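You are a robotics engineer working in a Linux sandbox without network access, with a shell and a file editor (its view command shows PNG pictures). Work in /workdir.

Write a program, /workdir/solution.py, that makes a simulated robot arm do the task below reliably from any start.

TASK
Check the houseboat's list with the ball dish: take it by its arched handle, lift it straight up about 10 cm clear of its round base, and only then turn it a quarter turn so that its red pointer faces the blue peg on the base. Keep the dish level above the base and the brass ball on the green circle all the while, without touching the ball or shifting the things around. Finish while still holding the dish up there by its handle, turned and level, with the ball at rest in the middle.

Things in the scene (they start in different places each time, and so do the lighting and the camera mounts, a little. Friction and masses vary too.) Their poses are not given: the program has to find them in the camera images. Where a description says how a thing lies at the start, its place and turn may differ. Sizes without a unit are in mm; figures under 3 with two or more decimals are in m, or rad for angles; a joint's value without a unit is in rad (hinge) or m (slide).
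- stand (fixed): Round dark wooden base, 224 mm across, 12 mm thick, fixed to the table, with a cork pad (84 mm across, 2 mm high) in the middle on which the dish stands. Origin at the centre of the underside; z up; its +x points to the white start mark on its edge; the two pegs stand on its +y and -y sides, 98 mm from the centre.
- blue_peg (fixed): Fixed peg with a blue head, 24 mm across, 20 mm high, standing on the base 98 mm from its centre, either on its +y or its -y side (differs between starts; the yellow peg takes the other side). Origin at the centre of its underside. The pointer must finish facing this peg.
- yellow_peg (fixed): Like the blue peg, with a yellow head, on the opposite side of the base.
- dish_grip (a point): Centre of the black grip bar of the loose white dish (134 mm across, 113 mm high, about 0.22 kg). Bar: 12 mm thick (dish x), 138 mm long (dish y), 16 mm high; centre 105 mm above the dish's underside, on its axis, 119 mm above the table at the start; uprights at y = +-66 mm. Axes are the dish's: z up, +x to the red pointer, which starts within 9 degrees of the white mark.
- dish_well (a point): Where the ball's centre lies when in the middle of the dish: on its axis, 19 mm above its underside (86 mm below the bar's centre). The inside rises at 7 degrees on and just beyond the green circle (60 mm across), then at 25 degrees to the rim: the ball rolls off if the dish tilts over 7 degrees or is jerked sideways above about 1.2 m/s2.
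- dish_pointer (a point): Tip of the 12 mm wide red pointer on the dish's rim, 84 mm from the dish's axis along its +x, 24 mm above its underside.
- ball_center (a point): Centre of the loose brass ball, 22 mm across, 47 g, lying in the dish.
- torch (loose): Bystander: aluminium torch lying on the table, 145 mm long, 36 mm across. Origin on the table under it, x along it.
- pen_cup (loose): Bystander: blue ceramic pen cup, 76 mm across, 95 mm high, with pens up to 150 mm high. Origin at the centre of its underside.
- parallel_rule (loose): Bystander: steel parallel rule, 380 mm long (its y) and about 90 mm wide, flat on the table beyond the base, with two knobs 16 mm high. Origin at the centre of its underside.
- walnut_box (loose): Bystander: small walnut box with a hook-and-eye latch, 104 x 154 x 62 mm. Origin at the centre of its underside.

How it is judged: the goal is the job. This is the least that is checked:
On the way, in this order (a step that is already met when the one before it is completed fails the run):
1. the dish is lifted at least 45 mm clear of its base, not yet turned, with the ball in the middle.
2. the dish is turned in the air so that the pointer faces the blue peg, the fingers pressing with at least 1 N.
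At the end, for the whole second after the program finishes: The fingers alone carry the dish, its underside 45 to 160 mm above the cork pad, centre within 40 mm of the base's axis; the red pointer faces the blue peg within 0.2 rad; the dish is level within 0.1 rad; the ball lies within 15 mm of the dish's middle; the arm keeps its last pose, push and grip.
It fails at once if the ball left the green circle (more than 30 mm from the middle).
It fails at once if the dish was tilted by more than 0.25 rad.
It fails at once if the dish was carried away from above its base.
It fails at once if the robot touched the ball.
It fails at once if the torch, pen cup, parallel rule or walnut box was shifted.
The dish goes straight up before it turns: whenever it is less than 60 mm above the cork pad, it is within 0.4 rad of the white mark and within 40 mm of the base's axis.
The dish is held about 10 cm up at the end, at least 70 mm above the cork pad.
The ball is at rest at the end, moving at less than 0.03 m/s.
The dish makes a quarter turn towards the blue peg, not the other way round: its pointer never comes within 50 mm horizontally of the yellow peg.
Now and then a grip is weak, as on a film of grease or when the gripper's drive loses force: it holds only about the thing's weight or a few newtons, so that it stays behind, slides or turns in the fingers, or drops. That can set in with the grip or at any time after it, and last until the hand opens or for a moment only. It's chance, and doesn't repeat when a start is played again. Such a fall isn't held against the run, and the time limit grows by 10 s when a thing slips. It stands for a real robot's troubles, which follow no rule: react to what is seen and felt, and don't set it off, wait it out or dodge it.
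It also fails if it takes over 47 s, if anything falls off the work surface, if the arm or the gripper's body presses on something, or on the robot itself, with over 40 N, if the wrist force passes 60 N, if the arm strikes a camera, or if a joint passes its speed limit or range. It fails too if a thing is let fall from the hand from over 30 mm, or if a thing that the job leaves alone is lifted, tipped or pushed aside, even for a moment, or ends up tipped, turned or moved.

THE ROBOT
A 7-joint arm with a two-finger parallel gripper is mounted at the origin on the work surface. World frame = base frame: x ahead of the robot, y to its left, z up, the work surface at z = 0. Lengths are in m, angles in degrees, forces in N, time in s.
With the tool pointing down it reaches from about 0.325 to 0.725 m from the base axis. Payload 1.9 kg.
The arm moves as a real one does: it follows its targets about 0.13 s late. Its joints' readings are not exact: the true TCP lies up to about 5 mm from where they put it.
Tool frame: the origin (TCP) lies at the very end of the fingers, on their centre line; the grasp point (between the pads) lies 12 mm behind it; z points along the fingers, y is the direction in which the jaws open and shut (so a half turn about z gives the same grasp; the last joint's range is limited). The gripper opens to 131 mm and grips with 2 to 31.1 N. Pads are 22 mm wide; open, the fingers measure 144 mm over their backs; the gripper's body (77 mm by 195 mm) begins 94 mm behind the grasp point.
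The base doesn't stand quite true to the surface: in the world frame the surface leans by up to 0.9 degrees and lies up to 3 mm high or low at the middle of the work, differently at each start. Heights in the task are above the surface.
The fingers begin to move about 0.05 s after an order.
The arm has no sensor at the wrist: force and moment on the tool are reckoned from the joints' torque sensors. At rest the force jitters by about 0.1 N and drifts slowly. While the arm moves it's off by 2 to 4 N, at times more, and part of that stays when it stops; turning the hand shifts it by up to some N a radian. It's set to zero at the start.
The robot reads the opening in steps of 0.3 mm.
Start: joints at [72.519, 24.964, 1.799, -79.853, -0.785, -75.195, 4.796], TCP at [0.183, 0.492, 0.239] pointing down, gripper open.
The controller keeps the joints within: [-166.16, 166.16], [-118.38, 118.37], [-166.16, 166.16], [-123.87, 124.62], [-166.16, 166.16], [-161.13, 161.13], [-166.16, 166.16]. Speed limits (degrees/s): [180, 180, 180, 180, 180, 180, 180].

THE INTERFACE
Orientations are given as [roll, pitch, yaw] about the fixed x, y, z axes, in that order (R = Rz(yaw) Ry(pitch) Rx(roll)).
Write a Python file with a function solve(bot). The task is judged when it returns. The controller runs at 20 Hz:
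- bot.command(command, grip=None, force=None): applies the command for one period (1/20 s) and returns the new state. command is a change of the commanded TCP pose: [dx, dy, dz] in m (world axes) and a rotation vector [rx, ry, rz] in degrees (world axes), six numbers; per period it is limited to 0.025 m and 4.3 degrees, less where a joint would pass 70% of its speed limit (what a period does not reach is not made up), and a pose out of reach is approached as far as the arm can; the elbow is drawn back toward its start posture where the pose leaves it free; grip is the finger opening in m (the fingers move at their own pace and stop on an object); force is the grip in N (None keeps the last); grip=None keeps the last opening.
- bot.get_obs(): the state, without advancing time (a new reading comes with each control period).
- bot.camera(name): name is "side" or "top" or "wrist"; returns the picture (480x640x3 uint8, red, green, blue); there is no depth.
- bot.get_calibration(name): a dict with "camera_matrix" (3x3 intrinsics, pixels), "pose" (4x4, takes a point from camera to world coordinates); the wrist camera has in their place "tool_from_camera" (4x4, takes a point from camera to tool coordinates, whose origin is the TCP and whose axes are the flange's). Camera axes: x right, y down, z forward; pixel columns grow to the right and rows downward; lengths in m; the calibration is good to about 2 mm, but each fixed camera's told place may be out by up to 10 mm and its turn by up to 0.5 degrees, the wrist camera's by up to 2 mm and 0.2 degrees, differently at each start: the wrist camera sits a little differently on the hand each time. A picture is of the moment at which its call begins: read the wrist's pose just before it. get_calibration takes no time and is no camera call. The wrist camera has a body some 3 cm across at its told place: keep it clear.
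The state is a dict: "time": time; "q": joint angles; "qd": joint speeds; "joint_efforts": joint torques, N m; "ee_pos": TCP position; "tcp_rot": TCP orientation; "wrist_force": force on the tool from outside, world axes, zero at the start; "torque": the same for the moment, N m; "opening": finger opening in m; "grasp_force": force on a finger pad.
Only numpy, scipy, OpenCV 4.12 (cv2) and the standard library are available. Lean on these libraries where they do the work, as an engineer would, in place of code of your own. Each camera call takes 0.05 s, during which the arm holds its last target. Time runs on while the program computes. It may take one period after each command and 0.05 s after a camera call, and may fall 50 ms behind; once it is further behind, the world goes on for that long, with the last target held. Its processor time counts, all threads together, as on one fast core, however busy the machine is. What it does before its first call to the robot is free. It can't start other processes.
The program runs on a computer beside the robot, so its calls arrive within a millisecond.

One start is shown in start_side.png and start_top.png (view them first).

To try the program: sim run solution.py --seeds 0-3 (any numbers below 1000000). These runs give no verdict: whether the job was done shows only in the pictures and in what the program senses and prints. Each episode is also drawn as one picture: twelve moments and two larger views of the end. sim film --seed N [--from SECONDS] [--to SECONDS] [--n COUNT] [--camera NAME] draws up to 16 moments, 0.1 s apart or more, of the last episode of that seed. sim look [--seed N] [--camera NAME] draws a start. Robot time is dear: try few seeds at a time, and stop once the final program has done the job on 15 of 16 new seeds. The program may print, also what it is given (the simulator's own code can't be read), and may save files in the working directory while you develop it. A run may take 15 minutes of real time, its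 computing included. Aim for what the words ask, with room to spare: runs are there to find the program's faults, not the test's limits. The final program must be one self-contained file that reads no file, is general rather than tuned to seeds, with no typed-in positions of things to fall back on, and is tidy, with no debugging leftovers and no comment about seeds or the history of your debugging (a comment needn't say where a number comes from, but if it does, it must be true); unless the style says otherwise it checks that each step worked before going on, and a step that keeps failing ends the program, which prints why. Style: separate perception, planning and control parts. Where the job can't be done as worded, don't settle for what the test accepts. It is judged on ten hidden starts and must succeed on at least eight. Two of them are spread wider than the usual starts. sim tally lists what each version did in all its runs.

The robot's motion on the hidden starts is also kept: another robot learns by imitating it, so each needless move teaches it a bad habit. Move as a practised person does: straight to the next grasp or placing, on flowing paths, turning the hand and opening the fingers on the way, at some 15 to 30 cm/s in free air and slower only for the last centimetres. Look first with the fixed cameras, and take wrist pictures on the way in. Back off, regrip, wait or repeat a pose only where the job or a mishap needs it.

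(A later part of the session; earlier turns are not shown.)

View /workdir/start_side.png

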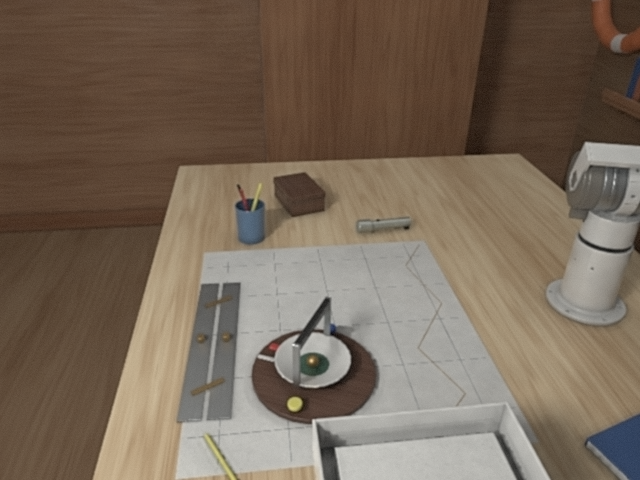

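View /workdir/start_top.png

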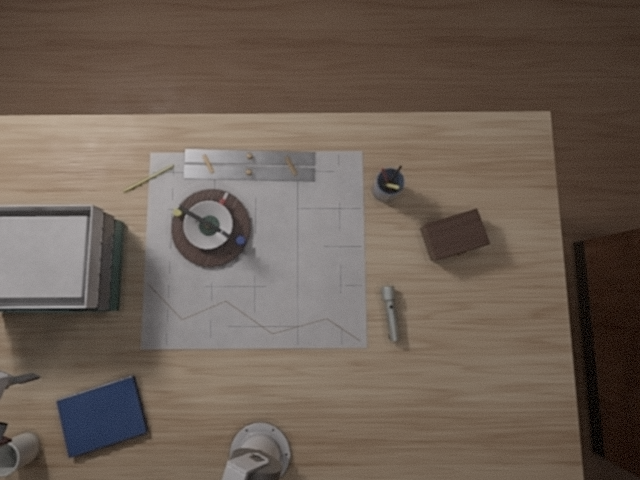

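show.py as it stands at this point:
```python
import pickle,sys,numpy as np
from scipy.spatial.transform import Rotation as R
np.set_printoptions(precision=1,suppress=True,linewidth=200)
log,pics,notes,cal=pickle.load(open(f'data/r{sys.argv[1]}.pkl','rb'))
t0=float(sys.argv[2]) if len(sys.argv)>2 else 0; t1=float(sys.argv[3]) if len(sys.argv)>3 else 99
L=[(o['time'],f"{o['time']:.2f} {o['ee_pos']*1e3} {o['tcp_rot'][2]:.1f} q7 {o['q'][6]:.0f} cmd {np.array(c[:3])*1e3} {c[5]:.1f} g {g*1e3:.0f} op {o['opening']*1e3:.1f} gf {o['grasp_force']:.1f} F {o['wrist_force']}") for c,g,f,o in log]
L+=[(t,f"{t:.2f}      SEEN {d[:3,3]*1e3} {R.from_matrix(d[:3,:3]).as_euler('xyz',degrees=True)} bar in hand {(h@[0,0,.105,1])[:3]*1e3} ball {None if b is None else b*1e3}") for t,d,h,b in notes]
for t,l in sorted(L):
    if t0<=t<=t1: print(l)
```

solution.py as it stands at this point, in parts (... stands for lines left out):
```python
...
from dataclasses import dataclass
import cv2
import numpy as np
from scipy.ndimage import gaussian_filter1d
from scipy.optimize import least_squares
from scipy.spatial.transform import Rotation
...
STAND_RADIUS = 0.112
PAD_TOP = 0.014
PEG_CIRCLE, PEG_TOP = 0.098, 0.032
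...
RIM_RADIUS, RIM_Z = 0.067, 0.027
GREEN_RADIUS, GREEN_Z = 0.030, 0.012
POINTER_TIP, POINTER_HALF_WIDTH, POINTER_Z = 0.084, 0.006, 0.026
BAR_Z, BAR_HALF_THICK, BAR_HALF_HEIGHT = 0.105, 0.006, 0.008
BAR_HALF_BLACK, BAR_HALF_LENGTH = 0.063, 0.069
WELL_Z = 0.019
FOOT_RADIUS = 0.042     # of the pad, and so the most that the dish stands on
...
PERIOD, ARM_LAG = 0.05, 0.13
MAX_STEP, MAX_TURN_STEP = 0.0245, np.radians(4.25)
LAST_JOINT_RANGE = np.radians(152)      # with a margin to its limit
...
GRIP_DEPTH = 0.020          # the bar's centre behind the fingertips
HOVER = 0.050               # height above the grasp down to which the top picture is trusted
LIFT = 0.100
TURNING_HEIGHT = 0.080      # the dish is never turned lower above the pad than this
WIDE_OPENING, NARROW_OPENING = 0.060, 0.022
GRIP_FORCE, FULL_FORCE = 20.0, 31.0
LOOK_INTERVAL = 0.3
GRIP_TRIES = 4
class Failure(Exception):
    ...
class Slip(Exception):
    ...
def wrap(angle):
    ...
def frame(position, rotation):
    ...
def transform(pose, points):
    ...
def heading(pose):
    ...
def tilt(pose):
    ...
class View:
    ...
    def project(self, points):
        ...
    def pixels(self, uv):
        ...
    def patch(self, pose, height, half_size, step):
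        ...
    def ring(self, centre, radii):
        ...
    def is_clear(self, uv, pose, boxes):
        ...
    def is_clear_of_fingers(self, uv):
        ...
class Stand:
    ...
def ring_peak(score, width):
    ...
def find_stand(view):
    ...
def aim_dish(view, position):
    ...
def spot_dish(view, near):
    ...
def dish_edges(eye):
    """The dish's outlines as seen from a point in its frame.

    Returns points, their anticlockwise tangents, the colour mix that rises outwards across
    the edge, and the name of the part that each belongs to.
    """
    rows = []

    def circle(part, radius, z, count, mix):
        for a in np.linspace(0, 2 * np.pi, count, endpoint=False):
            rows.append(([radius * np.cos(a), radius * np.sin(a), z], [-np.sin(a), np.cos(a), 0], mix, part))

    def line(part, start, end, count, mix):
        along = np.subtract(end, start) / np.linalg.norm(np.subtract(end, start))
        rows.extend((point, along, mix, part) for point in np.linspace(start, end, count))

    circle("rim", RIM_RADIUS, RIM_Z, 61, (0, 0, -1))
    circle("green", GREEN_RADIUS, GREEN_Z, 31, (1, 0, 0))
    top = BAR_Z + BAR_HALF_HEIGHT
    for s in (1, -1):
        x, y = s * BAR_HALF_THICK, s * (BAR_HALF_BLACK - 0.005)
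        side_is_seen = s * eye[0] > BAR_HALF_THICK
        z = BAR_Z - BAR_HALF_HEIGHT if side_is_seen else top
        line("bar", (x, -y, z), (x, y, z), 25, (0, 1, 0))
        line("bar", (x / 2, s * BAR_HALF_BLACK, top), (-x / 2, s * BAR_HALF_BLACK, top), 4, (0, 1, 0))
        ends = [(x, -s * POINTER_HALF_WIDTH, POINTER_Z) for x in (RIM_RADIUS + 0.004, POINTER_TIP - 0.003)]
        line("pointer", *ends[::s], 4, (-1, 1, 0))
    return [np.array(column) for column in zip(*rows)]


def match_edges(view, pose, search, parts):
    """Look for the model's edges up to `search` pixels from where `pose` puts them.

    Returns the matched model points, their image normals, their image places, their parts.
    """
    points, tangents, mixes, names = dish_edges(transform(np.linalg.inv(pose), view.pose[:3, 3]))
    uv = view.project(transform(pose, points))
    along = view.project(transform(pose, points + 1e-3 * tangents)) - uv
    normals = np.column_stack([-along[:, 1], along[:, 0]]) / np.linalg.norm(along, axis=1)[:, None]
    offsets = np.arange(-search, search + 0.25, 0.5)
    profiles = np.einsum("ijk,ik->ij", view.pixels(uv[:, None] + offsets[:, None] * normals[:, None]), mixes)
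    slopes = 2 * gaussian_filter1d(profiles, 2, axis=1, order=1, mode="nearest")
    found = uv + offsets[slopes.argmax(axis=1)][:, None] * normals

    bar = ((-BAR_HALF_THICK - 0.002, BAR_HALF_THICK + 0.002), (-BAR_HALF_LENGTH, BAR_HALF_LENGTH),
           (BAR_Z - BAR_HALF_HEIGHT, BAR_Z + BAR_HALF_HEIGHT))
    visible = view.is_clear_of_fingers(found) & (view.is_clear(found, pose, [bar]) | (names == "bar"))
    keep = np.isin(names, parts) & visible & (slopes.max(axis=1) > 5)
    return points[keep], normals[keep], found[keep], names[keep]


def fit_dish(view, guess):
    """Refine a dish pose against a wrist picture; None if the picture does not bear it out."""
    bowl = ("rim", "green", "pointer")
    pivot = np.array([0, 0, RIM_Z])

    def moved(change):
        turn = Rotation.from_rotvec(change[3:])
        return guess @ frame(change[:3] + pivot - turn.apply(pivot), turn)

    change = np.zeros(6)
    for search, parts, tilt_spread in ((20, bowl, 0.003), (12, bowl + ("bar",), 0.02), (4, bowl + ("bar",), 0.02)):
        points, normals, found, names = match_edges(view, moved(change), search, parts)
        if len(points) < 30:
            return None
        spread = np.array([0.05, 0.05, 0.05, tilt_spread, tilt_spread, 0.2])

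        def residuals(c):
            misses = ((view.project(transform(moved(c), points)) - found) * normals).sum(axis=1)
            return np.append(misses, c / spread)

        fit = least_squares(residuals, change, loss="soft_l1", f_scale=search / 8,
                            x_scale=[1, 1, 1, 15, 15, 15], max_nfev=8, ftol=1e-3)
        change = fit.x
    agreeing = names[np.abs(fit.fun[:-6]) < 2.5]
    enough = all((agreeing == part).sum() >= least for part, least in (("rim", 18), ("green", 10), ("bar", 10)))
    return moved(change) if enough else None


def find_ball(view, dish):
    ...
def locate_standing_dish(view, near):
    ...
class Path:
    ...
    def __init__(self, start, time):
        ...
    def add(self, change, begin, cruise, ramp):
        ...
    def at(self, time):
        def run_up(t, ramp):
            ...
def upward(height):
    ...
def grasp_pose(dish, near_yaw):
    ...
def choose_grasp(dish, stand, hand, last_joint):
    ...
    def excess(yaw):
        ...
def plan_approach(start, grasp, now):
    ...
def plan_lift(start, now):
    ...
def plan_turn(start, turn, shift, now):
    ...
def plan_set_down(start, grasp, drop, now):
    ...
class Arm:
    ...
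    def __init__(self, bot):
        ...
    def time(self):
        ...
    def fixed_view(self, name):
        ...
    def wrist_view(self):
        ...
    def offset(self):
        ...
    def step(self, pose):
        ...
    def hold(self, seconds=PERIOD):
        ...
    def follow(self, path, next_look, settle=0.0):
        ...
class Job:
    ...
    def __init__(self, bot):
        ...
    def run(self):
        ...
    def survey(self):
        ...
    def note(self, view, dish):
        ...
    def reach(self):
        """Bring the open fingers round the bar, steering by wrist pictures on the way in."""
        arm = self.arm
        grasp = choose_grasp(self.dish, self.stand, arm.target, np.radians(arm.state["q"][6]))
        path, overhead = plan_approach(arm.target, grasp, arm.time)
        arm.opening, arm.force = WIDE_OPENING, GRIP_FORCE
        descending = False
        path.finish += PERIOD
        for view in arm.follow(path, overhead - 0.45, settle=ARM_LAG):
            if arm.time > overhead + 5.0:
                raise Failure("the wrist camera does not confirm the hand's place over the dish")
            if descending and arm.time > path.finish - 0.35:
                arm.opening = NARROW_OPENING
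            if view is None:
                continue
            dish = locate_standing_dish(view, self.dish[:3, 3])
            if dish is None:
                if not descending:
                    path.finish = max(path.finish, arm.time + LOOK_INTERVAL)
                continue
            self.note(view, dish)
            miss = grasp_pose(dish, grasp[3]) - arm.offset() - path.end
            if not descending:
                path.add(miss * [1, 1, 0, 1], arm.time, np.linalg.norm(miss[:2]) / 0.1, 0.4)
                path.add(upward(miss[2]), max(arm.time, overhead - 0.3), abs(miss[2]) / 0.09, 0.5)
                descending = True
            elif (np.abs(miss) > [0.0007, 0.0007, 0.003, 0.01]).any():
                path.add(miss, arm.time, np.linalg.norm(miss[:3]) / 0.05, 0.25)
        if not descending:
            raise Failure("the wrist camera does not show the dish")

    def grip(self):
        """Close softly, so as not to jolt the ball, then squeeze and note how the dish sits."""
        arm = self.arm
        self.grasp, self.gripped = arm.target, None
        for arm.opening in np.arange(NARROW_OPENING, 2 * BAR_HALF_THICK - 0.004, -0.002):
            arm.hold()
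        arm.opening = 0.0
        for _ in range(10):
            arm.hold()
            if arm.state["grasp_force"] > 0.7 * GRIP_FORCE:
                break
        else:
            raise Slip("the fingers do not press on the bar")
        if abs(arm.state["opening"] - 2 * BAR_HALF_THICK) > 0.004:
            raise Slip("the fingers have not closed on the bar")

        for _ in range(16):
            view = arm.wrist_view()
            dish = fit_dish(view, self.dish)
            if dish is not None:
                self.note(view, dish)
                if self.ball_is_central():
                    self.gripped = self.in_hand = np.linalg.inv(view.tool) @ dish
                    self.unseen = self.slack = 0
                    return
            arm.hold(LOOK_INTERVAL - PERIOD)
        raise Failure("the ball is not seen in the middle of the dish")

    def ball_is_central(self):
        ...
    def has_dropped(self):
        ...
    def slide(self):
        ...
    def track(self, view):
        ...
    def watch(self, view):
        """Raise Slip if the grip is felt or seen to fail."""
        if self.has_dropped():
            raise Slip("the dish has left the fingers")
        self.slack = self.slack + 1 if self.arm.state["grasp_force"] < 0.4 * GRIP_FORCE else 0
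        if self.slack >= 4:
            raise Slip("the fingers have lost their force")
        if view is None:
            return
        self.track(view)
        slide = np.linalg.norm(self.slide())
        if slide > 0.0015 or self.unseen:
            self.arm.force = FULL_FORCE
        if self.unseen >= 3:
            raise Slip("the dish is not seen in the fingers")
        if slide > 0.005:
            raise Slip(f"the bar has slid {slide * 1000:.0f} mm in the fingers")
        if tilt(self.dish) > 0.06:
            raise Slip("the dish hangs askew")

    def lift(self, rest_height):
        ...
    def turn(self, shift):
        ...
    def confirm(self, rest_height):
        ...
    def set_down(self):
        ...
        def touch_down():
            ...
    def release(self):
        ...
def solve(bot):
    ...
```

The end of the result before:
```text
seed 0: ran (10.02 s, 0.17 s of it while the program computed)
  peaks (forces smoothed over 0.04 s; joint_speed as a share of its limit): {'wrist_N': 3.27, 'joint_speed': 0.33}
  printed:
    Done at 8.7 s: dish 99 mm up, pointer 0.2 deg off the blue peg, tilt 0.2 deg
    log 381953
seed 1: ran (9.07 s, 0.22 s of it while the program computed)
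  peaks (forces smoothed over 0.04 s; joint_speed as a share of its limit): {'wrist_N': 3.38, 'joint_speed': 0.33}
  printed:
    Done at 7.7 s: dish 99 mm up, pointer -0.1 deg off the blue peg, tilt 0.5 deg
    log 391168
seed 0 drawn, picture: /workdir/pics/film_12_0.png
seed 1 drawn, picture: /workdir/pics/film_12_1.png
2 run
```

```bash
cd /workdir; python3 show.py 381953 2.3; python3 show.py 391168 | grep SEEN
```

View /workdir/pics/film_12_1.png

```text
2.32 [448.3  65.9 238.3] 45.6 q7 -37 cmd [  7.4 -11.9  -1.9] -0.7 g 60 op 60.0 gf 0.0 F [ 0.7 -0.2 -0.7]
2.37 [455.7  53.7 237.3] 44.9 q7 -38 cmd [  7.2 -11.6  -2.8] -0.6 g 60 op 60.0 gf 0.0 F [ 0.7 -0.8 -1.4]
2.42 [463.1  41.4 235.7] 44.2 q7 -40 cmd [  6.8 -11.   -3.7] -0.6 g 60 op 60.0 gf 0.0 F [1.4 0.2 0.5]
2.47 [470.1  29.8 233.2] 43.5 q7 -41 cmd [  6.3 -10.2  -4.7] -0.6 g 60 op 60.0 gf 0.0 F [ 1.5  0.2 -0. ]
2.52 [476.7  18.7 229.7] 42.9 q7 -41 cmd [  8.3 -13.3  -8.7] -0.7 g 60 op 60.0 gf 0.0 F [1.4 0.3 0.5]
2.62 [489.4  -3.3 219.1] 41.6 q7 -43 cmd [  6.5 -10.5 -10.5] -0.6 g 60 op 60.0 gf 0.0 F [ 2.6 -0.3 -0.1]
2.67 [493.  -10.1 214. ] 41.3 q7 -44 cmd [ 3.3 -5.4 -7.6] -0.3 g 60 op 60.0 gf 0.0 F [ 0.2  1.1 -0.4]
2.72 [499.  -16.3 208.2] 41.0 q7 -44 cmd [ 2.5 -4.1 -7.6] -0.2 g 60 op 60.0 gf 0.0 F [1.  1.6 0.1]
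2.77 [502.3 -23.4 200.1] 40.6 q7 -45 cmd [ 1.8 -2.9 -7.2] -0.2 g 60 op 60.0 gf 0.0 F [ 1.2  0.3 -0.9]
2.82 [505.3 -28.6 192.4] 40.3 q7 -45 cmd [ 1.5 -2.4 -9.4] -0.1 g 60 op 60.0 gf 0.0 F [ 1.6 -0.5  1.6]
2.87      SEEN [508.9 -38.   20.1] [  0.2   0.1 -51.2] bar in hand [-3.6  9.7 67.3] ball [9.7 0.1]
2.92 [508.9 -34.1 177.9] 40.0 q7 -45 cmd [ 0.4 -0.8 -7.5] -0.1 g 60 op 60.0 gf 0.0 F [ 2.1  0.5 -0.7]
2.97 [509.6 -35.3 172.6] 39.9 q7 -45 cmd [-0.1 -0.2 -4. ] -0.1 g 60 op 60.0 gf 0.0 F [ 1.8  0.  -0.6]
3.02 [510.9 -35.7 168.3] 39.9 q7 -45 cmd [-0.3 -0.2 -3.5] -0.1 g 60 op 60.0 gf 0.0 F [ 2.2 -1.1 -0.6]
3.07 [511.  -35.7 163.6] 39.9 q7 -45 cmd [-0.4 -0.3 -3.2] -0.2 g 60 op 60.0 gf 0.0 F [ 3.9 -1.3 -0.2]
3.12 [510.6 -35.7 159.4] 39.8 q7 -45 cmd [-0.7 -0.5 -4.8] -0.3 g 60 op 60.0 gf 0.0 F [ 1.8 -0.6 -0.5]
3.17      SEEN [508.6 -38.1  19.9] [  0.1   0.2 -51.2] bar in hand [-3.3  1.  34.5] ball [7.7 0.5]
3.22 [509.9 -36.4 152.5] 39.5 q7 -45 cmd [-0.5 -0.4 -5.2] -0.2 g 60 op 60.0 gf 0.0 F [ 1.9 -0.5  1. ]
3.27 [509.9 -36.8 149.7] 39.3 q7 -45 cmd [-0.2 -0.4 -4. ] -0.1 g 60 op 60.0 gf 0.0 F [ 1.5 -0.6  1.7]
3.32 [510.  -37.2 146.5] 39.2 q7 -45 cmd [-0.1 -0.4 -4.5] -0.0 g 60 op 60.0 gf 0.0 F [ 1.1 -0.3  1.2]
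3.37 [509.6 -37.5 142.3] 39.1 q7 -45 cmd [-0.1 -0.4 -4.7] -0.0 g 60 op 60.0 gf 0.0 F [ 1.4 -2.6  0.1]
3.42 [509.3 -38.  137.6] 39.0 q7 -45 cmd [-0.  -0.3 -6.9] -0.0 g 60 op 60.0 gf 0.0 F [ 1.6 -1.  -0.6]
3.47      SEEN [508.6 -38.   20.1] [  0.1   0.3 -51.1] bar in hand [-0.8  0.1 12.5] ball [7.  0.4]
3.52 [508.6 -38.7 127.6] 38.9 q7 -45 cmd [-0.  -0.  -6.3] -0.0 g 60 op 60.0 gf 0.0 F [ 1.5 -0.5 -0.6]
3.57 [508.5 -38.9 123.7] 38.9 q7 -45 cmd [-0.   0.  -3.7] 0.0 g 60 op 60.0 gf 0.0 F [ 1.  -1.3  0.5]
3.62 [509.1 -39.  120. ] 38.9 q7 -45 cmd [ 0.   0.  -3.1] 0.0 g 22 op 60.0 gf 0.0 F [ 1.9 -2.9 -1.1]
3.67 [508.9 -39.  115.9] 38.9 q7 -45 cmd [ 0.   0.  -2.4] 0.0 g 22 op 55.3 gf 0.0 F [ 1.  -0.1  1.1]
3.72 [508.5 -39.  112.3] 38.9 q7 -45 cmd [ 0.  -0.  -2.3] -0.0 g 22 op 46.6 gf 0.0 F [ 2.2 -1.2 -1.6]
3.77      SEEN [508.5 -37.9  20. ] [  0.1   0.3 -51.1] bar in hand [  0.5  -0.3 -12.7] ball [6.4 0.2]
3.82 [508.6 -39.1 107.7] 38.9 q7 -44 cmd [-0.  0. -1.] 0.0 g 22 op 27.7 gf 0.0 F [ 3.2 -2.3  0.5]
3.87 [508.6 -39.1 106.6] 38.9 q7 -44 cmd [ 0.   0.  -0.2] 0.0 g 22 op 23.8 gf 0.0 F [ 0.9 -1.4  0.3]
3.92 [508.8 -39.1 106. ] 38.9 q7 -44 cmd [ 0.  0. -0.] 0.0 g 22 op 22.7 gf 0.0 F [ 1.6 -0.4  0.3]
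3.97 [508.9 -39.1 105.5] 38.9 q7 -44 cmd [ 0. -0.  0.] -0.0 g 22 op 22.2 gf 0.0 F [ 0.7 -0.4  0.3]
4.02 [508.8 -39.2 105. ] 38.9 q7 -44 cmd [-0.  0.  0.] 0.0 g 22 op 22.2 gf 0.0 F [0.9 0.9 0.8]
4.07      SEEN [508.4 -38.1  19.5] [  0.    0.1 -50.9] bar in hand [  0.3  -0.9 -19.5] ball [ 6.3 -0.2]
4.12 [508.6 -39.1 104.6] 38.9 q7 -44 cmd [-0.  0. -0.] 0.0 g 22 op 21.9 gf 0.0 F [1.8 0.3 0.3]
4.17 [508.7 -39.1 104.7] 38.9 q7 -44 cmd [-0.   0.1 -0. ] 0.0 g 22 op 21.9 gf 0.0 F [1.6 1.  0.3]
4.22 [508.8 -39.1 104.8] 38.9 q7 -44 cmd [-0.   0.2 -0. ] 0.1 g 22 op 21.9 gf 0.0 F [2.2 1.  0.1]
4.27 [508.7 -39.  104.9] 38.9 q7 -44 cmd [-0.   0.2 -0. ] 0.1 g 22 op 21.9 gf 0.0 F [ 2.6  0.  -0.2]
4.32 [508.7 -38.8 104.9] 39.0 q7 -44 cmd [-0.   0.2 -0. ] 0.0 g 22 op 21.9 gf 0.0 F [ 2.1  0.2 -1.2]
4.37      SEEN [508.4 -38.1  19.6] [  0.   -0.1 -50.9] bar in hand [  0.2  -0.9 -19.7] ball [ 6.7 -0.1]
4.42 [508.7 -38.4 105. ] 39.1 q7 -44 cmd [-0.  0. -0.] 0.0 g 22 op 21.9 gf 0.0 F [ 1.  -0.5 -2. ]
4.47 [508.7 -38.3 105. ] 39.1 q7 -44 cmd [0. 0. 0.] 0.0 g 22 op 21.9 gf 0.0 F [ 1.7 -0.9 -1.5]
4.52 [508.7 -38.3 105. ] 39.1 q7 -44 cmd [0. 0. 0.] 0.0 g 22 op 21.9 gf 0.0 F [ 1.5 -1.  -1.2]
4.57 [508.7 -38.3 105. ] 39.1 q7 -44 cmd [0. 0. 0.] 0.0 g 22 op 21.9 gf 0.0 F [ 1.7 -1.  -1.2]
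4.62 [508.7 -38.3 105. ] 39.1 q7 -44 cmd [0. 0. 0.] 0.0 g 20 op 21.9 gf 0.0 F [ 1.3 -1.  -1.1]
4.67 [508.7 -38.3 105. ] 39.1 q7 -43 cmd [0. 0. 0.] 0.0 g 18 op 20.8 gf 0.0 F [ 1.3 -1.  -1.3]
4.72 [508.7 -38.3 105. ] 39.1 q7 -43 cmd [0. 0. 0.] 0.0 g 16 op 18.9 gf 0.0 F [ 1.4 -0.9 -1. ]
4.77 [508.7 -38.3 105. ] 39.1 q7 -43 cmd [0. 0. 0.] 0.0 g 14 op 17.0 gf 0.0 F [ 1.4 -1.  -1.2]
4.82 [508.7 -38.3 105. ] 39.1 q7 -43 cmd [0. 0. 0.] 0.0 g 12 op 15.1 gf 0.0 F [ 1.3 -1.  -1.2]
4.87 [508.4 -38.  105. ] 39.1 q7 -43 cmd [0. 0. 0.] 0.0 g 10 op 13.2 gf 0.5 F [ 0.3 -1.2 -0.5]
4.92 [508.2 -37.8 104.9] 39.1 q7 -43 cmd [0. 0. 0.] 0.0 g 0 op 11.8 gf 20.0 F [ 1.2 -0.7 -1. ]
4.97      SEEN [508.6 -38.3  19.9] [ -0.    0.2 -50.3] bar in hand [ -0.    0.9 -20. ] ball [7.2 1.1]
5.02 [508.3 -37.9 104.9] 39.1 q7 -43 cmd [0. 0. 0.] 0.0 g 0 op 11.8 gf 20.0 F [ 0.4 -0.3 -1.1]
5.07 [508.3 -37.9 104.9] 39.1 q7 -43 cmd [0.  0.  0.3] 0.0 g 0 op 11.8 gf 20.0 F [ 0.6 -0.5 -0.9]
5.12 [508.4 -38.  105. ] 39.1 q7 -43 cmd [0.  0.  0.8] 0.0 g 0 op 11.8 gf 20.0 F [ 0.4 -0.5 -1.3]
5.17 [508.5 -38.1 104.9] 39.1 q7 -43 cmd [0.  0.  1.5] 0.0 g 0 op 11.8 gf 20.0 F [ 0.3 -1.7 -2.4]
5.22 [508.5 -38.3 105.1] 39.1 q7 -43 cmd [0.  0.  2.3] 0.0 g 0 op 11.8 gf 20.0 F [ 1.  -1.8 -2.6]
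5.27 [507.7 -38.4 106.1] 39.1 q7 -43 cmd [0.  0.  5.3] 0.0 g 0 op 11.8 gf 20.0 F [ 2.2 -1.6 -3.5]
5.32      SEEN [507.9 -38.9  21.1] [ -0.1   0.2 -50.4] bar in hand [  0.    0.8 -19.9] ball [7.3 1.3]
5.37 [507.5 -38.4 111.7] 39.1 q7 -43 cmd [0.  0.  7.4] 0.0 g 0 op 11.8 gf 20.0 F [ 1.  -0.3 -2.9]
5.42 [508.3 -38.5 115.3] 39.1 q7 -42 cmd [0. 0. 6.] 0.0 g 0 op 11.8 gf 20.0 F [ 1.1 -1.8 -4.8]
5.47 [507.9 -38.3 119.9] 39.1 q7 -42 cmd [0.  0.  6.7] 0.0 g 0 op 11.8 gf 20.0 F [ 1.2  0.6 -4.5]
5.52 [507.9 -38.2 125.9] 39.1 q7 -42 cmd [0.  0.  7.2] 0.0 g 0 op 11.8 gf 20.0 F [ 1.9 -2.  -4.2]
5.57 [508.4 -38.3 132.8] 39.1 q7 -42 cmd [ 0.   0.  11.2] 0.0 g 0 op 11.8 gf 20.0 F [ 2.  -1.4 -4.9]
5.62      SEEN [508.8 -38.8  47.7] [ -0.    0.2 -50.4] bar in hand [  0.    0.8 -19.9] ball [6.7 0.3]
5.67 [509.  -38.4 148.1] 39.1 q7 -42 cmd [ 0.   0.  11.2] 0.0 g 0 op 11.8 gf 20.0 F [ 4.4 -1.1 -3.1]
5.72 [509.5 -38.5 154.5] 39.1 q7 -42 cmd [0.  0.  7.3] 0.0 g 0 op 11.8 gf 20.0 F [ 4.3 -1.  -4.4]
5.77 [508.3 -38.3 161.1] 39.1 q7 -42 cmd [0.  0.  6.9] 0.0 g 0 op 11.8 gf 20.0 F [ 0.3 -0.3 -4.8]
5.82 [508.2 -38.3 168.7] 39.1 q7 -42 cmd [0.  0.  6.3] 0.0 g 0 op 11.8 gf 20.0 F [ 0.8 -0.4 -4.2]
5.87 [509.  -38.4 176.3] 39.1 q7 -42 cmd [0.  0.  7.9] 0.0 g 0 op 11.8 gf 20.0 F [ 3.  -0.7 -3. ]
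5.92      SEEN [509.6 -38.7  90.3] [  0.2   0.1 -50.6] bar in hand [ -0.1   0.8 -19. ] ball [6.8 0.3]
5.97 [509.1 -38.6 189.3] 39.1 q7 -41 cmd [0.  0.  5.7] 0.0 g 0 op 11.8 gf 20.0 F [ 1.4 -0.7 -2.7]
6.02 [509.3 -38.6 193.6] 39.1 q7 -41 cmd [0.  0.  2.6] 0.0 g 0 op 11.8 gf 20.0 F [ 1.4  0.  -4.5]
6.07 [508.5 -38.4 196.8] 39.1 q7 -41 cmd [0.  0.  1.7] 0.0 g 0 op 11.8 gf 20.0 F [ 2.7  0.2 -4.9]
6.12 [508.4 -38.3 199.8] 39.1 q7 -41 cmd [0. 0. 1.] 0.0 g 0 op 11.8 gf 20.0 F [ 1.8 -0.8 -5.1]
6.17 [508.8 -38.3 202.1] 39.1 q7 -41 cmd [0.  0.  0.5] 0.0 g 0 op 11.8 gf 20.0 F [ 3.2 -0.4 -3.7]
6.22      SEEN [509.3 -38.6 115.4] [  0.2   0.2 -50.8] bar in hand [ -0.1   0.9 -18.3] ball [7.2 0.5]
6.27 [508.6 -38.4 204.2] 39.1 q7 -41 cmd [0. 0. 0.] 0.0 g 0 op 11.8 gf 31.0 F [ 2.1 -1.3 -5.6]
6.32 [508.4 -38.3 204.4] 39.1 q7 -41 cmd [0. 0. 0.] -0.0 g 0 op 11.8 gf 31.0 F [ 2.2 -0.2 -4.8]
6.37 [508.4 -38.3 204.4] 39.1 q7 -41 cmd [0. 0. 0.] -0.2 g 0 op 11.8 gf 31.0 F [ 2.8 -0.2 -4.8]
6.42 [508.4 -38.2 204.5] 39.0 q7 -41 cmd [0. 0. 0.] -0.4 g 0 op 11.8 gf 31.0 F [ 1.9 -0.7 -4.5]
6.47 [508.5 -38.3 204.7] 38.8 q7 -41 cmd [0. 0. 0.] -0.8 g 0 op 11.8 gf 31.0 F [ 1.7 -0.3 -4.1]
6.52 [508.6 -38.3 204.8] 38.4 q7 -40 cmd [0. 0. 0.] -1.9 g 0 op 11.8 gf 31.0 F [ 2.  -0.7 -4.2]
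6.57      SEEN [508.9 -38.5 118. ] [  0.2   0.3 -51.6] bar in hand [ -0.2   0.9 -18.2] ball [7.2 0.5]
6.62 [508.6 -38.4 205. ] 36.7 q7 -39 cmd [0. 0. 0.] -2.8 g 0 op 11.8 gf 31.0 F [ 1.4  0.1 -4. ]
6.67 [508.7 -38.6 205.5] 35.4 q7 -37 cmd [0. 0. 0.] -2.3 g 0 op 11.8 gf 31.0 F [ 2.1  0.6 -4.3]
6.72 [508.8 -38.7 205.7] 33.6 q7 -36 cmd [0. 0. 0.] -2.6 g 0 op 11.8 gf 31.0 F [ 1.8 -0.5 -4.8]
6.77 [508.8 -38.7 205.7] 31.4 q7 -34 cmd [0. 0. 0.] -2.7 g 0 op 11.8 gf 31.0 F [ 1.6 -2.1 -5.6]
6.82 [508.7 -38.6 205.6] 29.0 q7 -31 cmd [0. 0. 0.] -4.1 g 0 op 11.8 gf 31.0 F [ 2.  -1.6 -5. ]
6.87      SEEN [509.2 -38.9 119.1] [  0.2   0.2 -60.9] bar in hand [ -0.1   0.9 -18.4] ball [7.  0.3]
6.92 [508.8 -38.5 205.6] 23.8 q7 -26 cmd [0. 0. 0.] -4.1 g 0 op 11.8 gf 31.0 F [ 2.4 -1.4 -3.7]
6.97 [508.8 -38.5 205.6] 21.3 q7 -24 cmd [0. 0. 0.] -2.7 g 0 op 11.8 gf 31.0 F [ 2.4 -2.1 -4.6]
7.02 [508.8 -38.5 205.6] 18.5 q7 -22 cmd [0. 0. 0.] -2.8 g 0 op 11.8 gf 31.0 F [ 3.4 -2.8 -5. ]
7.07 [508.8 -38.5 205.6] 15.7 q7 -19 cmd [0. 0. 0.] -2.7 g 0 op 11.8 gf 31.0 F [ 2.4 -1.7 -4.6]
7.12 [508.8 -38.5 205.5] 12.9 q7 -16 cmd [0. 0. 0.] -4.1 g 0 op 11.8 gf 31.0 F [ 3.6 -1.6 -3.7]
7.17      SEEN [509.  -38.8 118.5] [  0.1   0.4 -77.3] bar in hand [ -0.1   1.2 -18. ] ball [6.9 1. ]
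7.22 [508.8 -38.4 205.5] 7.4 q7 -11 cmd [0. 0. 0.] -4.1 g 0 op 11.8 gf 31.0 F [ 3.8 -2.1 -4.3]
7.27 [508.8 -38.4 205.5] 4.8 q7 -9 cmd [0. 0. 0.] -2.8 g 0 op 11.8 gf 31.0 F [ 4.  -2.2 -2.7]
7.32 [508.8 -38.4 205.5] 2.1 q7 -6 cmd [0. 0. 0.] -2.8 g 0 op 11.8 gf 31.0 F [ 3.6 -4.6 -4. ]
7.37 [508.8 -38.4 205.5] -0.7 q7 -3 cmd [0. 0. 0.] -2.7 g 0 op 11.8 gf 31.0 F [ 3.9 -3.6 -3.4]
7.42 [508.8 -38.4 205.5] -3.6 q7 -1 cmd [0. 0. 0.] -4.1 g 0 op 11.8 gf 31.0 F [ 2.7 -5.7 -4.5]
7.47      SEEN [508.9 -38.7 118.1] [  0.2   0.5 -94. ] bar in hand [ -0.2   1.3 -17.6] ball [6.9 0.8]
7.52 [508.8 -38.3 205.5] -9.0 q7 4 cmd [0. 0. 0.] -4.1 g 0 op 11.8 gf 31.0 F [ 4.6 -4.1 -3.9]
7.57 [508.8 -38.3 205.5] -11.6 q7 7 cmd [0. 0. 0.] -2.7 g 0 op 11.8 gf 31.0 F [ 3.9 -5.  -3.9]
7.62 [508.8 -38.3 205.5] -14.4 q7 9 cmd [0. 0. 0.] -2.7 g 0 op 11.8 gf 31.0 F [ 5.  -5.1 -4.3]
7.67 [508.8 -38.3 205.5] -17.2 q7 12 cmd [0. 0. 0.] -2.8 g 0 op 11.8 gf 31.0 F [ 4.1 -4.4 -4.1]
7.72 [508.8 -38.2 205.4] -20.0 q7 15 cmd [0. 0. 0.] -4.1 g 0 op 11.8 gf 31.0 F [ 4.3 -6.  -4.8]
7.77      SEEN [508.5 -38.7 119.2] [   0.     0.  -109.6] bar in hand [ -0.2   0.6 -18.8] ball [6.7 1.7]
7.82 [508.8 -38.2 205.4] -25.5 q7 20 cmd [0. 0. 0.] -4.1 g 0 op 11.8 gf 31.0 F [ 3.8 -8.9 -3.5]
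7.87 [508.8 -38.2 205.4] -28.1 q7 22 cmd [0. 0. 0.] -2.7 g 0 op 11.8 gf 31.0 F [ 4.  -6.2 -3.7]
7.92 [508.8 -38.2 205.4] -30.9 q7 25 cmd [0. 0. 0.] -2.7 g 0 op 11.8 gf 31.0 F [ 4.  -6.  -4.9]
7.97 [508.8 -38.2 205.4] -33.7 q7 28 cmd [0. 0. 0.] -2.7 g 0 op 11.8 gf 31.0 F [ 3.1 -8.1 -3.2]
8.02 [508.8 -38.1 205.4] -36.5 q7 30 cmd [0. 0. 0.] -4.1 g 0 op 11.8 gf 31.0 F [ 4.  -7.2 -3.4]
8.07      SEEN [508.4 -38.4 119. ] [   0.     0.2 -126.3] bar in hand [ -0.3   0.8 -18.6] ball [6.8 1.5]
8.12 [508.8 -38.1 205.3] -42.0 q7 36 cmd [0. 0. 0.] -3.8 g 0 op 11.8 gf 31.0 F [ 2.8 -8.8 -3.9]
8.17 [508.8 -38.1 205.3] -44.5 q7 38 cmd [0. 0. 0.] -2.2 g 0 op 11.8 gf 31.0 F [ 2.1 -8.6 -4. ]
8.22 [508.8 -38.1 205.3] -47.0 q7 40 cmd [0. 0. 0.] -1.8 g 0 op 11.8 gf 31.0 F [ 1.6 -7.8 -3.6]
8.27 [508.8 -38.1 205.3] -49.3 q7 42 cmd [0. 0. 0.] -1.4 g 0 op 11.8 gf 31.0 F [ 1.7 -8.3 -3.9]
8.32 [508.8 -38.  205.3] -51.3 q7 44 cmd [0. 0. 0.] -1.3 g 0 op 11.8 gf 31.0 F [ 2.2 -8.8 -3. ]
8.37      SEEN [508.4 -38.2 119.1] [   0.1    0.3 -141.2] bar in hand [ -0.3   1.  -18.8] ball [6.7 1.7]
8.42 [508.8 -38.  205.3] -54.1 q7 47 cmd [0. 0. 0.] -0.6 g 0 op 11.8 gf 31.0 F [ 0.8 -8.9 -3.5]
8.47 [508.8 -38.1 205.3] -54.9 q7 48 cmd [0. 0. 0.] -0.1 g 0 op 11.8 gf 31.0 F [ 3.1 -9.4 -4. ]
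8.52 [508.9 -38.  205.2] -55.5 q7 49 cmd [0. 0. 0.] -0.0 g 0 op 11.8 gf 31.0 F [ 2.5 -9.5 -3.6]
8.57 [509.1 -37.9 205.1] -55.7 q7 49 cmd [0. 0. 0.] 0.0 g 0 op 11.8 gf 31.0 F [ 2.4 -8.4 -3.3]
8.62 [508.9 -37.8 204.9] -55.9 q7 49 cmd [0. 0. 0.] 0.0 g 0 op 11.8 gf 31.0 F [ 2.  -9.8 -4.3]
8.67 [508.8 -37.8 204.9] -56.0 q7 49 cmd [0. 0. 0.] 0.0 g 0 op 11.8 gf 31.0 F [ 1.1 -9.1 -3.9]
8.72      SEEN [508.1 -37.8 119.1] [  -0.     0.2 -145.8] bar in hand [ -0.3   0.9 -19.2] ball [6.7 1.4]
2.27      SEEN [617.  158.3  15.4] [-0.5  0.1 48.1] bar in hand [ 72.9   4.7 105.7] ball [-6.5  1.6]
2.57      SEEN [616.6 158.3  15.4] [ 0.4  0.1 48.1] bar in hand [23.2 -4.5 65.8] ball [-4.4  1.8]
2.87      SEEN [616.3 158.2  15.1] [ 0.4  0.1 48.1] bar in hand [ 4.   0.9 28.3] ball [-5.   1.8]
3.17      SEEN [616.1 158.2  15. ] [ 0.4  0.1 48.1] bar in hand [ 0.6  1.4 -1.6] ball [-5.   1.7]
3.47      SEEN [615.9 158.3  14.8] [ 0.5  0.1 48.2] bar in hand [ -0.4   0.4 -17.4] ball [-4.4  2. ]
4.02      SEEN [616.2 158.4  14.6] [ 0.5  0.  48.3] bar in hand [ -0.5  -0.8 -18.3] ball [-4.3  0.7]
4.37      SEEN [616.1 160.6  15.4] [ 0.6 -0.1 48.4] bar in hand [ -0.5  -0.8 -18.3] ball [-4.4  0.7]
4.67      SEEN [616.6 159.6  42.3] [ 0.5 -0.1 48.3] bar in hand [ -0.5  -0.8 -18.3] ball [-4.5  0.9]
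4.97      SEEN [617.3 159.5  85.5] [ 0.4 -0.2 48.4] bar in hand [ -0.6  -0.9 -17.8] ball [-4.9  1.9]
5.27      SEEN [617.1 159.5 110.6] [ 0.4 -0.1 48.5] bar in hand [ -0.6  -1.  -17.2] ball [-4.8  2.2]
5.62      SEEN [617.3 159.5 113.7] [ 0.4 -0.1 49.1] bar in hand [ -0.6  -0.9 -17.1] ball [-4.2  0.9]
5.92      SEEN [616.5 159.1 113.6] [ 0.4 -0.  58.5] bar in hand [ -0.7  -1.  -17.1] ball [-4.2  1.5]
6.22      SEEN [616.2 158.4 113.7] [ 0.3  0.1 74.7] bar in hand [ -0.6  -1.  -17.1] ball [-4.1  1.1]
6.52      SEEN [615.8 157.9 113.3] [ 0.4  0.2 91.2] bar in hand [ -0.7  -1.1 -16.6] ball [-4.1  1.1]
6.82      SEEN [615.8 157.4 113.5] [  0.3   0.1 107.7] bar in hand [ -0.6  -1.1 -16.8] ball [-3.8  0.8]
7.12      SEEN [615.7 156.9 113.5] [  0.4   0.1 124.1] bar in hand [ -0.6  -1.1 -16.8] ball [-4.   0.9]
7.42      SEEN [616.  156.3 113.6] [  0.4   0.2 137.8] bar in hand [ -0.6  -1.2 -16.8] ball [-4.2  0.9]
7.72      SEEN [615.4 156.2 114. ] [  0.4   0.1 140.9] bar in hand [ -0.6  -1.1 -17.2] ball [-4.1  0.9]
```

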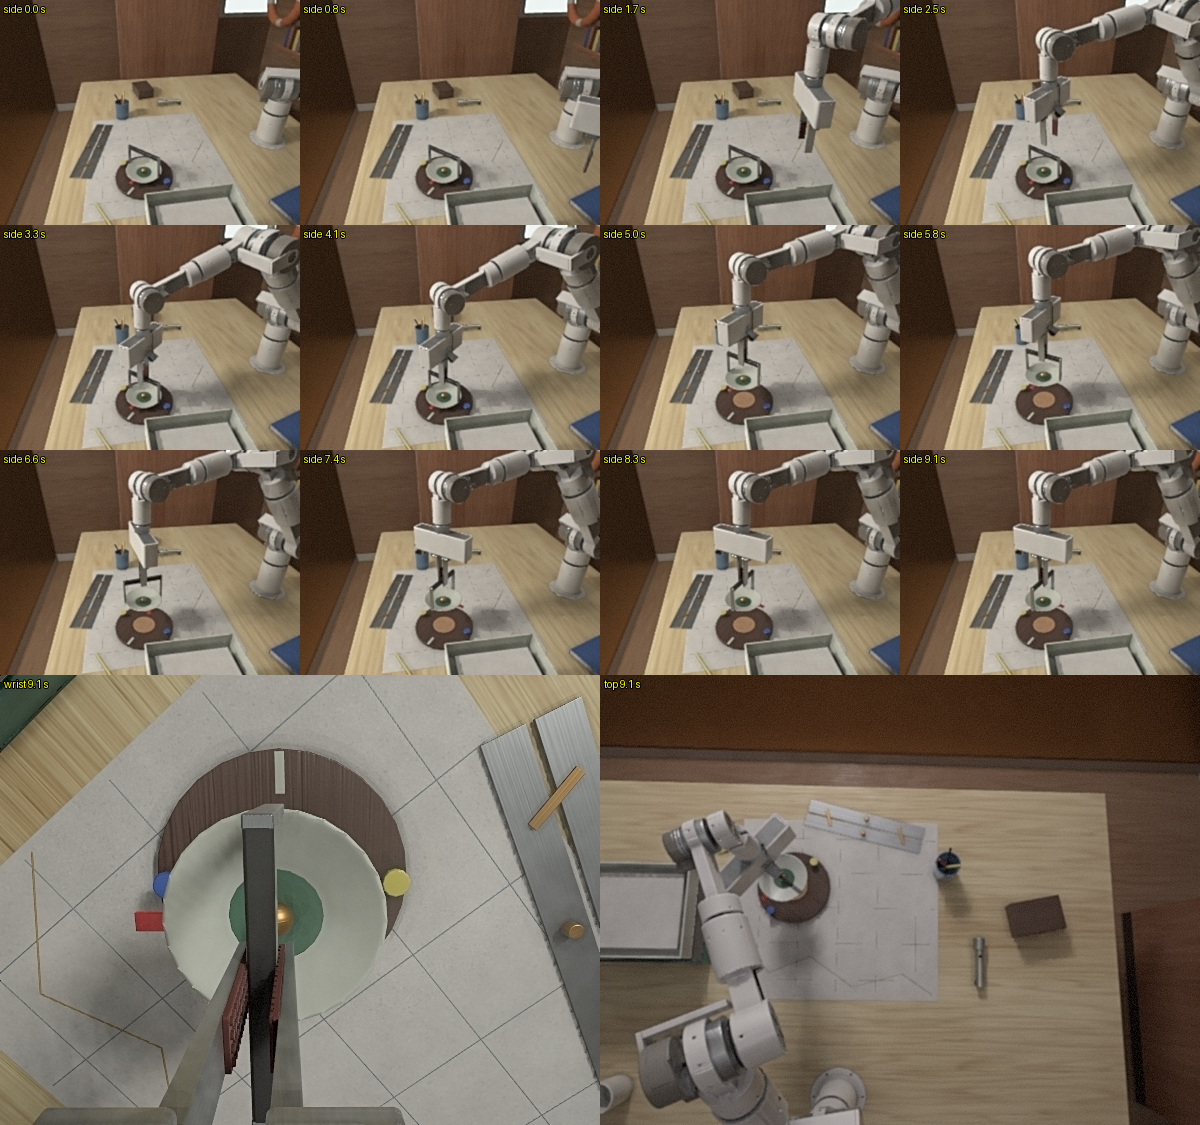

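```bash
cd /workdir; cat > t3.py <<'E'
import sys,importlib,pickle,glob,os,numpy as np,cv2
S=importlib.import_module(sys.argv[1]); from scipy.spatial.transform import Rotation
np.set_printoptions(precision=1,suppress=True,linewidth=220)
for f in sorted(glob.glob('data/r*.pkl'),key=os.path.getmtime):
    log,pics,notes,cal=pickle.load(open(f,'rb'));c=cal['wrist'];H=[];cnt=[]
    for n,o,im in pics:
        if n!='wrist' or not .009<o['opening']<.014: continue
        tool=S.frame(o['ee_pos'],Rotation.from_euler('xyz',o['tcp_rot'],degrees=True));v=S.View(im,c['camera_matrix'],tool@c['tool_from_camera'],tool,o['opening'])
        g=min(notes,key=lambda x:abs(x[0]-o['time']-.05))[2]
        d=S.fit_dish(v,tool@g)
        if d is None: print('none');continue
        H.append(S.transform(np.linalg.inv(tool)@d,[0,0,.105])*1e3)
        nm=S.match_edges(v,d,4,('rim','green','bar'))[-1];cnt.append([(nm==k).sum() for k in ('rim','green','bar')])
    H=np.array(H);print(f[5:12],H[0],(H-H[0])[:,2],np.min(cnt,0))
E
python3 t3.py solution
python3 - <<'E'
s=open('/workdir/solution.py').read()
s=s.replace('''    Returns the matched model points, their image normals, their image places, their parts.''','''    Returns the matched model points, their image normals scaled by how far each edge is
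    trusted, their image places and their parts.''')
s=s.replace('''    keep = np.isin(names, parts) & visible & (slopes.max(axis=1) > 5)
    return points[keep], normals[keep], found[keep], names[keep]''','''    strength = slopes.max(axis=1)
    keep = np.isin(names, parts) & visible & (strength > 5)
    # The rim's faint edge against the pale chart is easily mistaken for the shading inside it.
    trust = np.where(names == "rim", np.minimum(strength / 30, 1.0) ** 2, 1.0)
    return points[keep], (normals * trust[:, None])[keep], found[keep], names[keep]''')
open('/workdir/s2.py','w').write(s)
s=s.replace("x, y = s * BAR_HALF_THICK, s","x, y = s * (BAR_HALF_THICK-0.0005), s").replace("z = BAR_Z - BAR_HALF_HEIGHT if side_is_seen else top","z = BAR_Z if side_is_seen else top")
open('/workdir/s3.py','w').write(s)
E
python3 t3.py s2;python3 t3.py s3
```

```text
r391168 [ -0.5  -0.8 -18.2] [ 0.  -0.1  0.   0.4  0.8  1.1  1.   1.   1.3  1.5  1.5  1.3  1. ] [39 15 26]
r381953 [ -0.    0.8 -20. ] [0.  0.  0.1 0.9 1.7 1.8 1.7 1.9 2.3 1.  1.3 1.2 0.8] [31 15 26]
r391168 [ -0.5  -0.8 -18.2] [ 0.  -0.   0.   0.6  1.1  1.1  1.1  1.   0.8  0.9  1.   1.5  1.3] [39 15 26]
r381953 [ -0.    0.9 -20. ] [ 0.  -0.   0.1  0.3  0.6  0.6  0.6  0.7  0.8  0.2  0.6  0.4  0.5] [31 15 27]
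r391168 [ -0.6  -1.1 -18.5] [ 0.  -0.1 -0.   0.3  0.6  0.7  0.6  0.2  0.3  0.3  0.4  0.7  0.6] [38 14 26]
r381953 [  0.    0.8 -20. ] [ 0.  -0.1  0.1  0.4  0.9  0.9  0.8  1.5  1.6  1.1  1.   0.8  0.9] [31 15 27]
```

```bash
cd /workdir; python3 - <<'E'
s=open('s2.py').read()
s=s.replace('("green", 10)','("green", 8)').replace("slide > 0.0015 or","slide > 0.0025 or")
s=s.replace('''            elif (np.abs(miss) > [0.0007, 0.0007, 0.003, 0.01]).any():
                path.add(miss, arm.time, np.linalg.norm(miss[:3]) / 0.05, 0.25)
''','''            elif arm.time < path.finish - 0.3 or (np.abs(miss) > [0.002, 0.002, 0.004, 0.03]).any():
                path.add(miss, arm.time, np.linalg.norm(miss[:3]) / 0.05, 0.25)
''').replace("arm.follow(path, overhead - 0.45, settle=ARM_LAG)","arm.follow(path, overhead - 0.45)")
s=s.replace("        self.grasp, self.gripped = arm.target, None\n","        self.grasp, self.gripped = arm.target, None\n")
open('solution.py','w').write(s)
E
cat solution.py wrap.txt > dev.py; sim run dev.py --seeds 2-9 | grep -v drawn
```

```text
seed 2: ran (9.63 s, 0.18 s of it while the program computed)
  peaks (forces smoothed over 0.04 s; joint_speed as a share of its limit): {'wrist_N': 3.35, 'joint_speed': 0.33}
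  printed:
    Done at 8.3 s: dish 101 mm up, pointer -0.0 deg off the blue peg, tilt 0.3 deg
    log 374131
seed 3: ran (9.49 s, 0.14 s of it while the program computed)
  peaks (forces smoothed over 0.04 s; joint_speed as a share of its limit): {'wrist_N': 2.94, 'joint_speed': 0.33}
  printed:
    Done at 8.2 s: dish 99 mm up, pointer -0.1 deg off the blue peg, tilt 1.1 deg
    log 387156
seed 4: ran (9.22 s, 0.12 s of it while the program computed)
  peaks (forces smoothed over 0.04 s; joint_speed as a share of its limit): {'wrist_N': 2.96, 'joint_speed': 0.33}
  printed:
    Done at 7.9 s: dish 100 mm up, pointer 0.3 deg off the blue peg, tilt 0.9 deg
    log 404493
seed 5: ran (8.48 s, 0.18 s of it while the program computed)
  peaks (forces smoothed over 0.04 s; joint_speed as a share of its limit): {'wrist_N': 2.95, 'joint_speed': 0.34}
  printed:
    Done at 7.1 s: dish 101 mm up, pointer -0.2 deg off the blue peg, tilt 0.3 deg
    log 382305
seed 6: ran (9.16 s, 0.06 s of it while the program computed)
  peaks (forces smoothed over 0.04 s; joint_speed as a share of its limit): {'wrist_N': 3.27, 'joint_speed': 0.33}
  printed:
    Done at 7.9 s: dish 98 mm up, pointer 0.0 deg off the blue peg, tilt 0.3 deg
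    log 385034
seed 7: ran (9.33 s, 0.13 s of it while the program computed)
  peaks (forces smoothed over 0.04 s; joint_speed as a share of its limit): {'wrist_N': 3.52, 'joint_speed': 0.34}
  printed:
    Done at 8.0 s: dish 99 mm up, pointer 0.1 deg off the blue peg, tilt 0.2 deg
    log 351274
seed 8: ran (9.31 s, 0.11 s of it while the program computed)
  peaks (forces smoothed over 0.04 s; joint_speed as a share of its limit): {'wrist_N': 2.94, 'joint_speed': 0.34}
  printed:
    Done at 8.0 s: dish 99 mm up, pointer 0.1 deg off the blue peg, tilt 0.9 deg
    log 384557
seed 9: ran (10.13 s, 0.13 s of it while the program computed)
  peaks (forces smoothed over 0.04 s; joint_speed as a share of its limit): {'wrist_N': 2.92, 'joint_speed': 0.39}
  printed:
    Done at 8.8 s: dish 100 mm up, pointer -0.2 deg off the blue peg, tilt 0.9 deg
    log 407855
8 run
```

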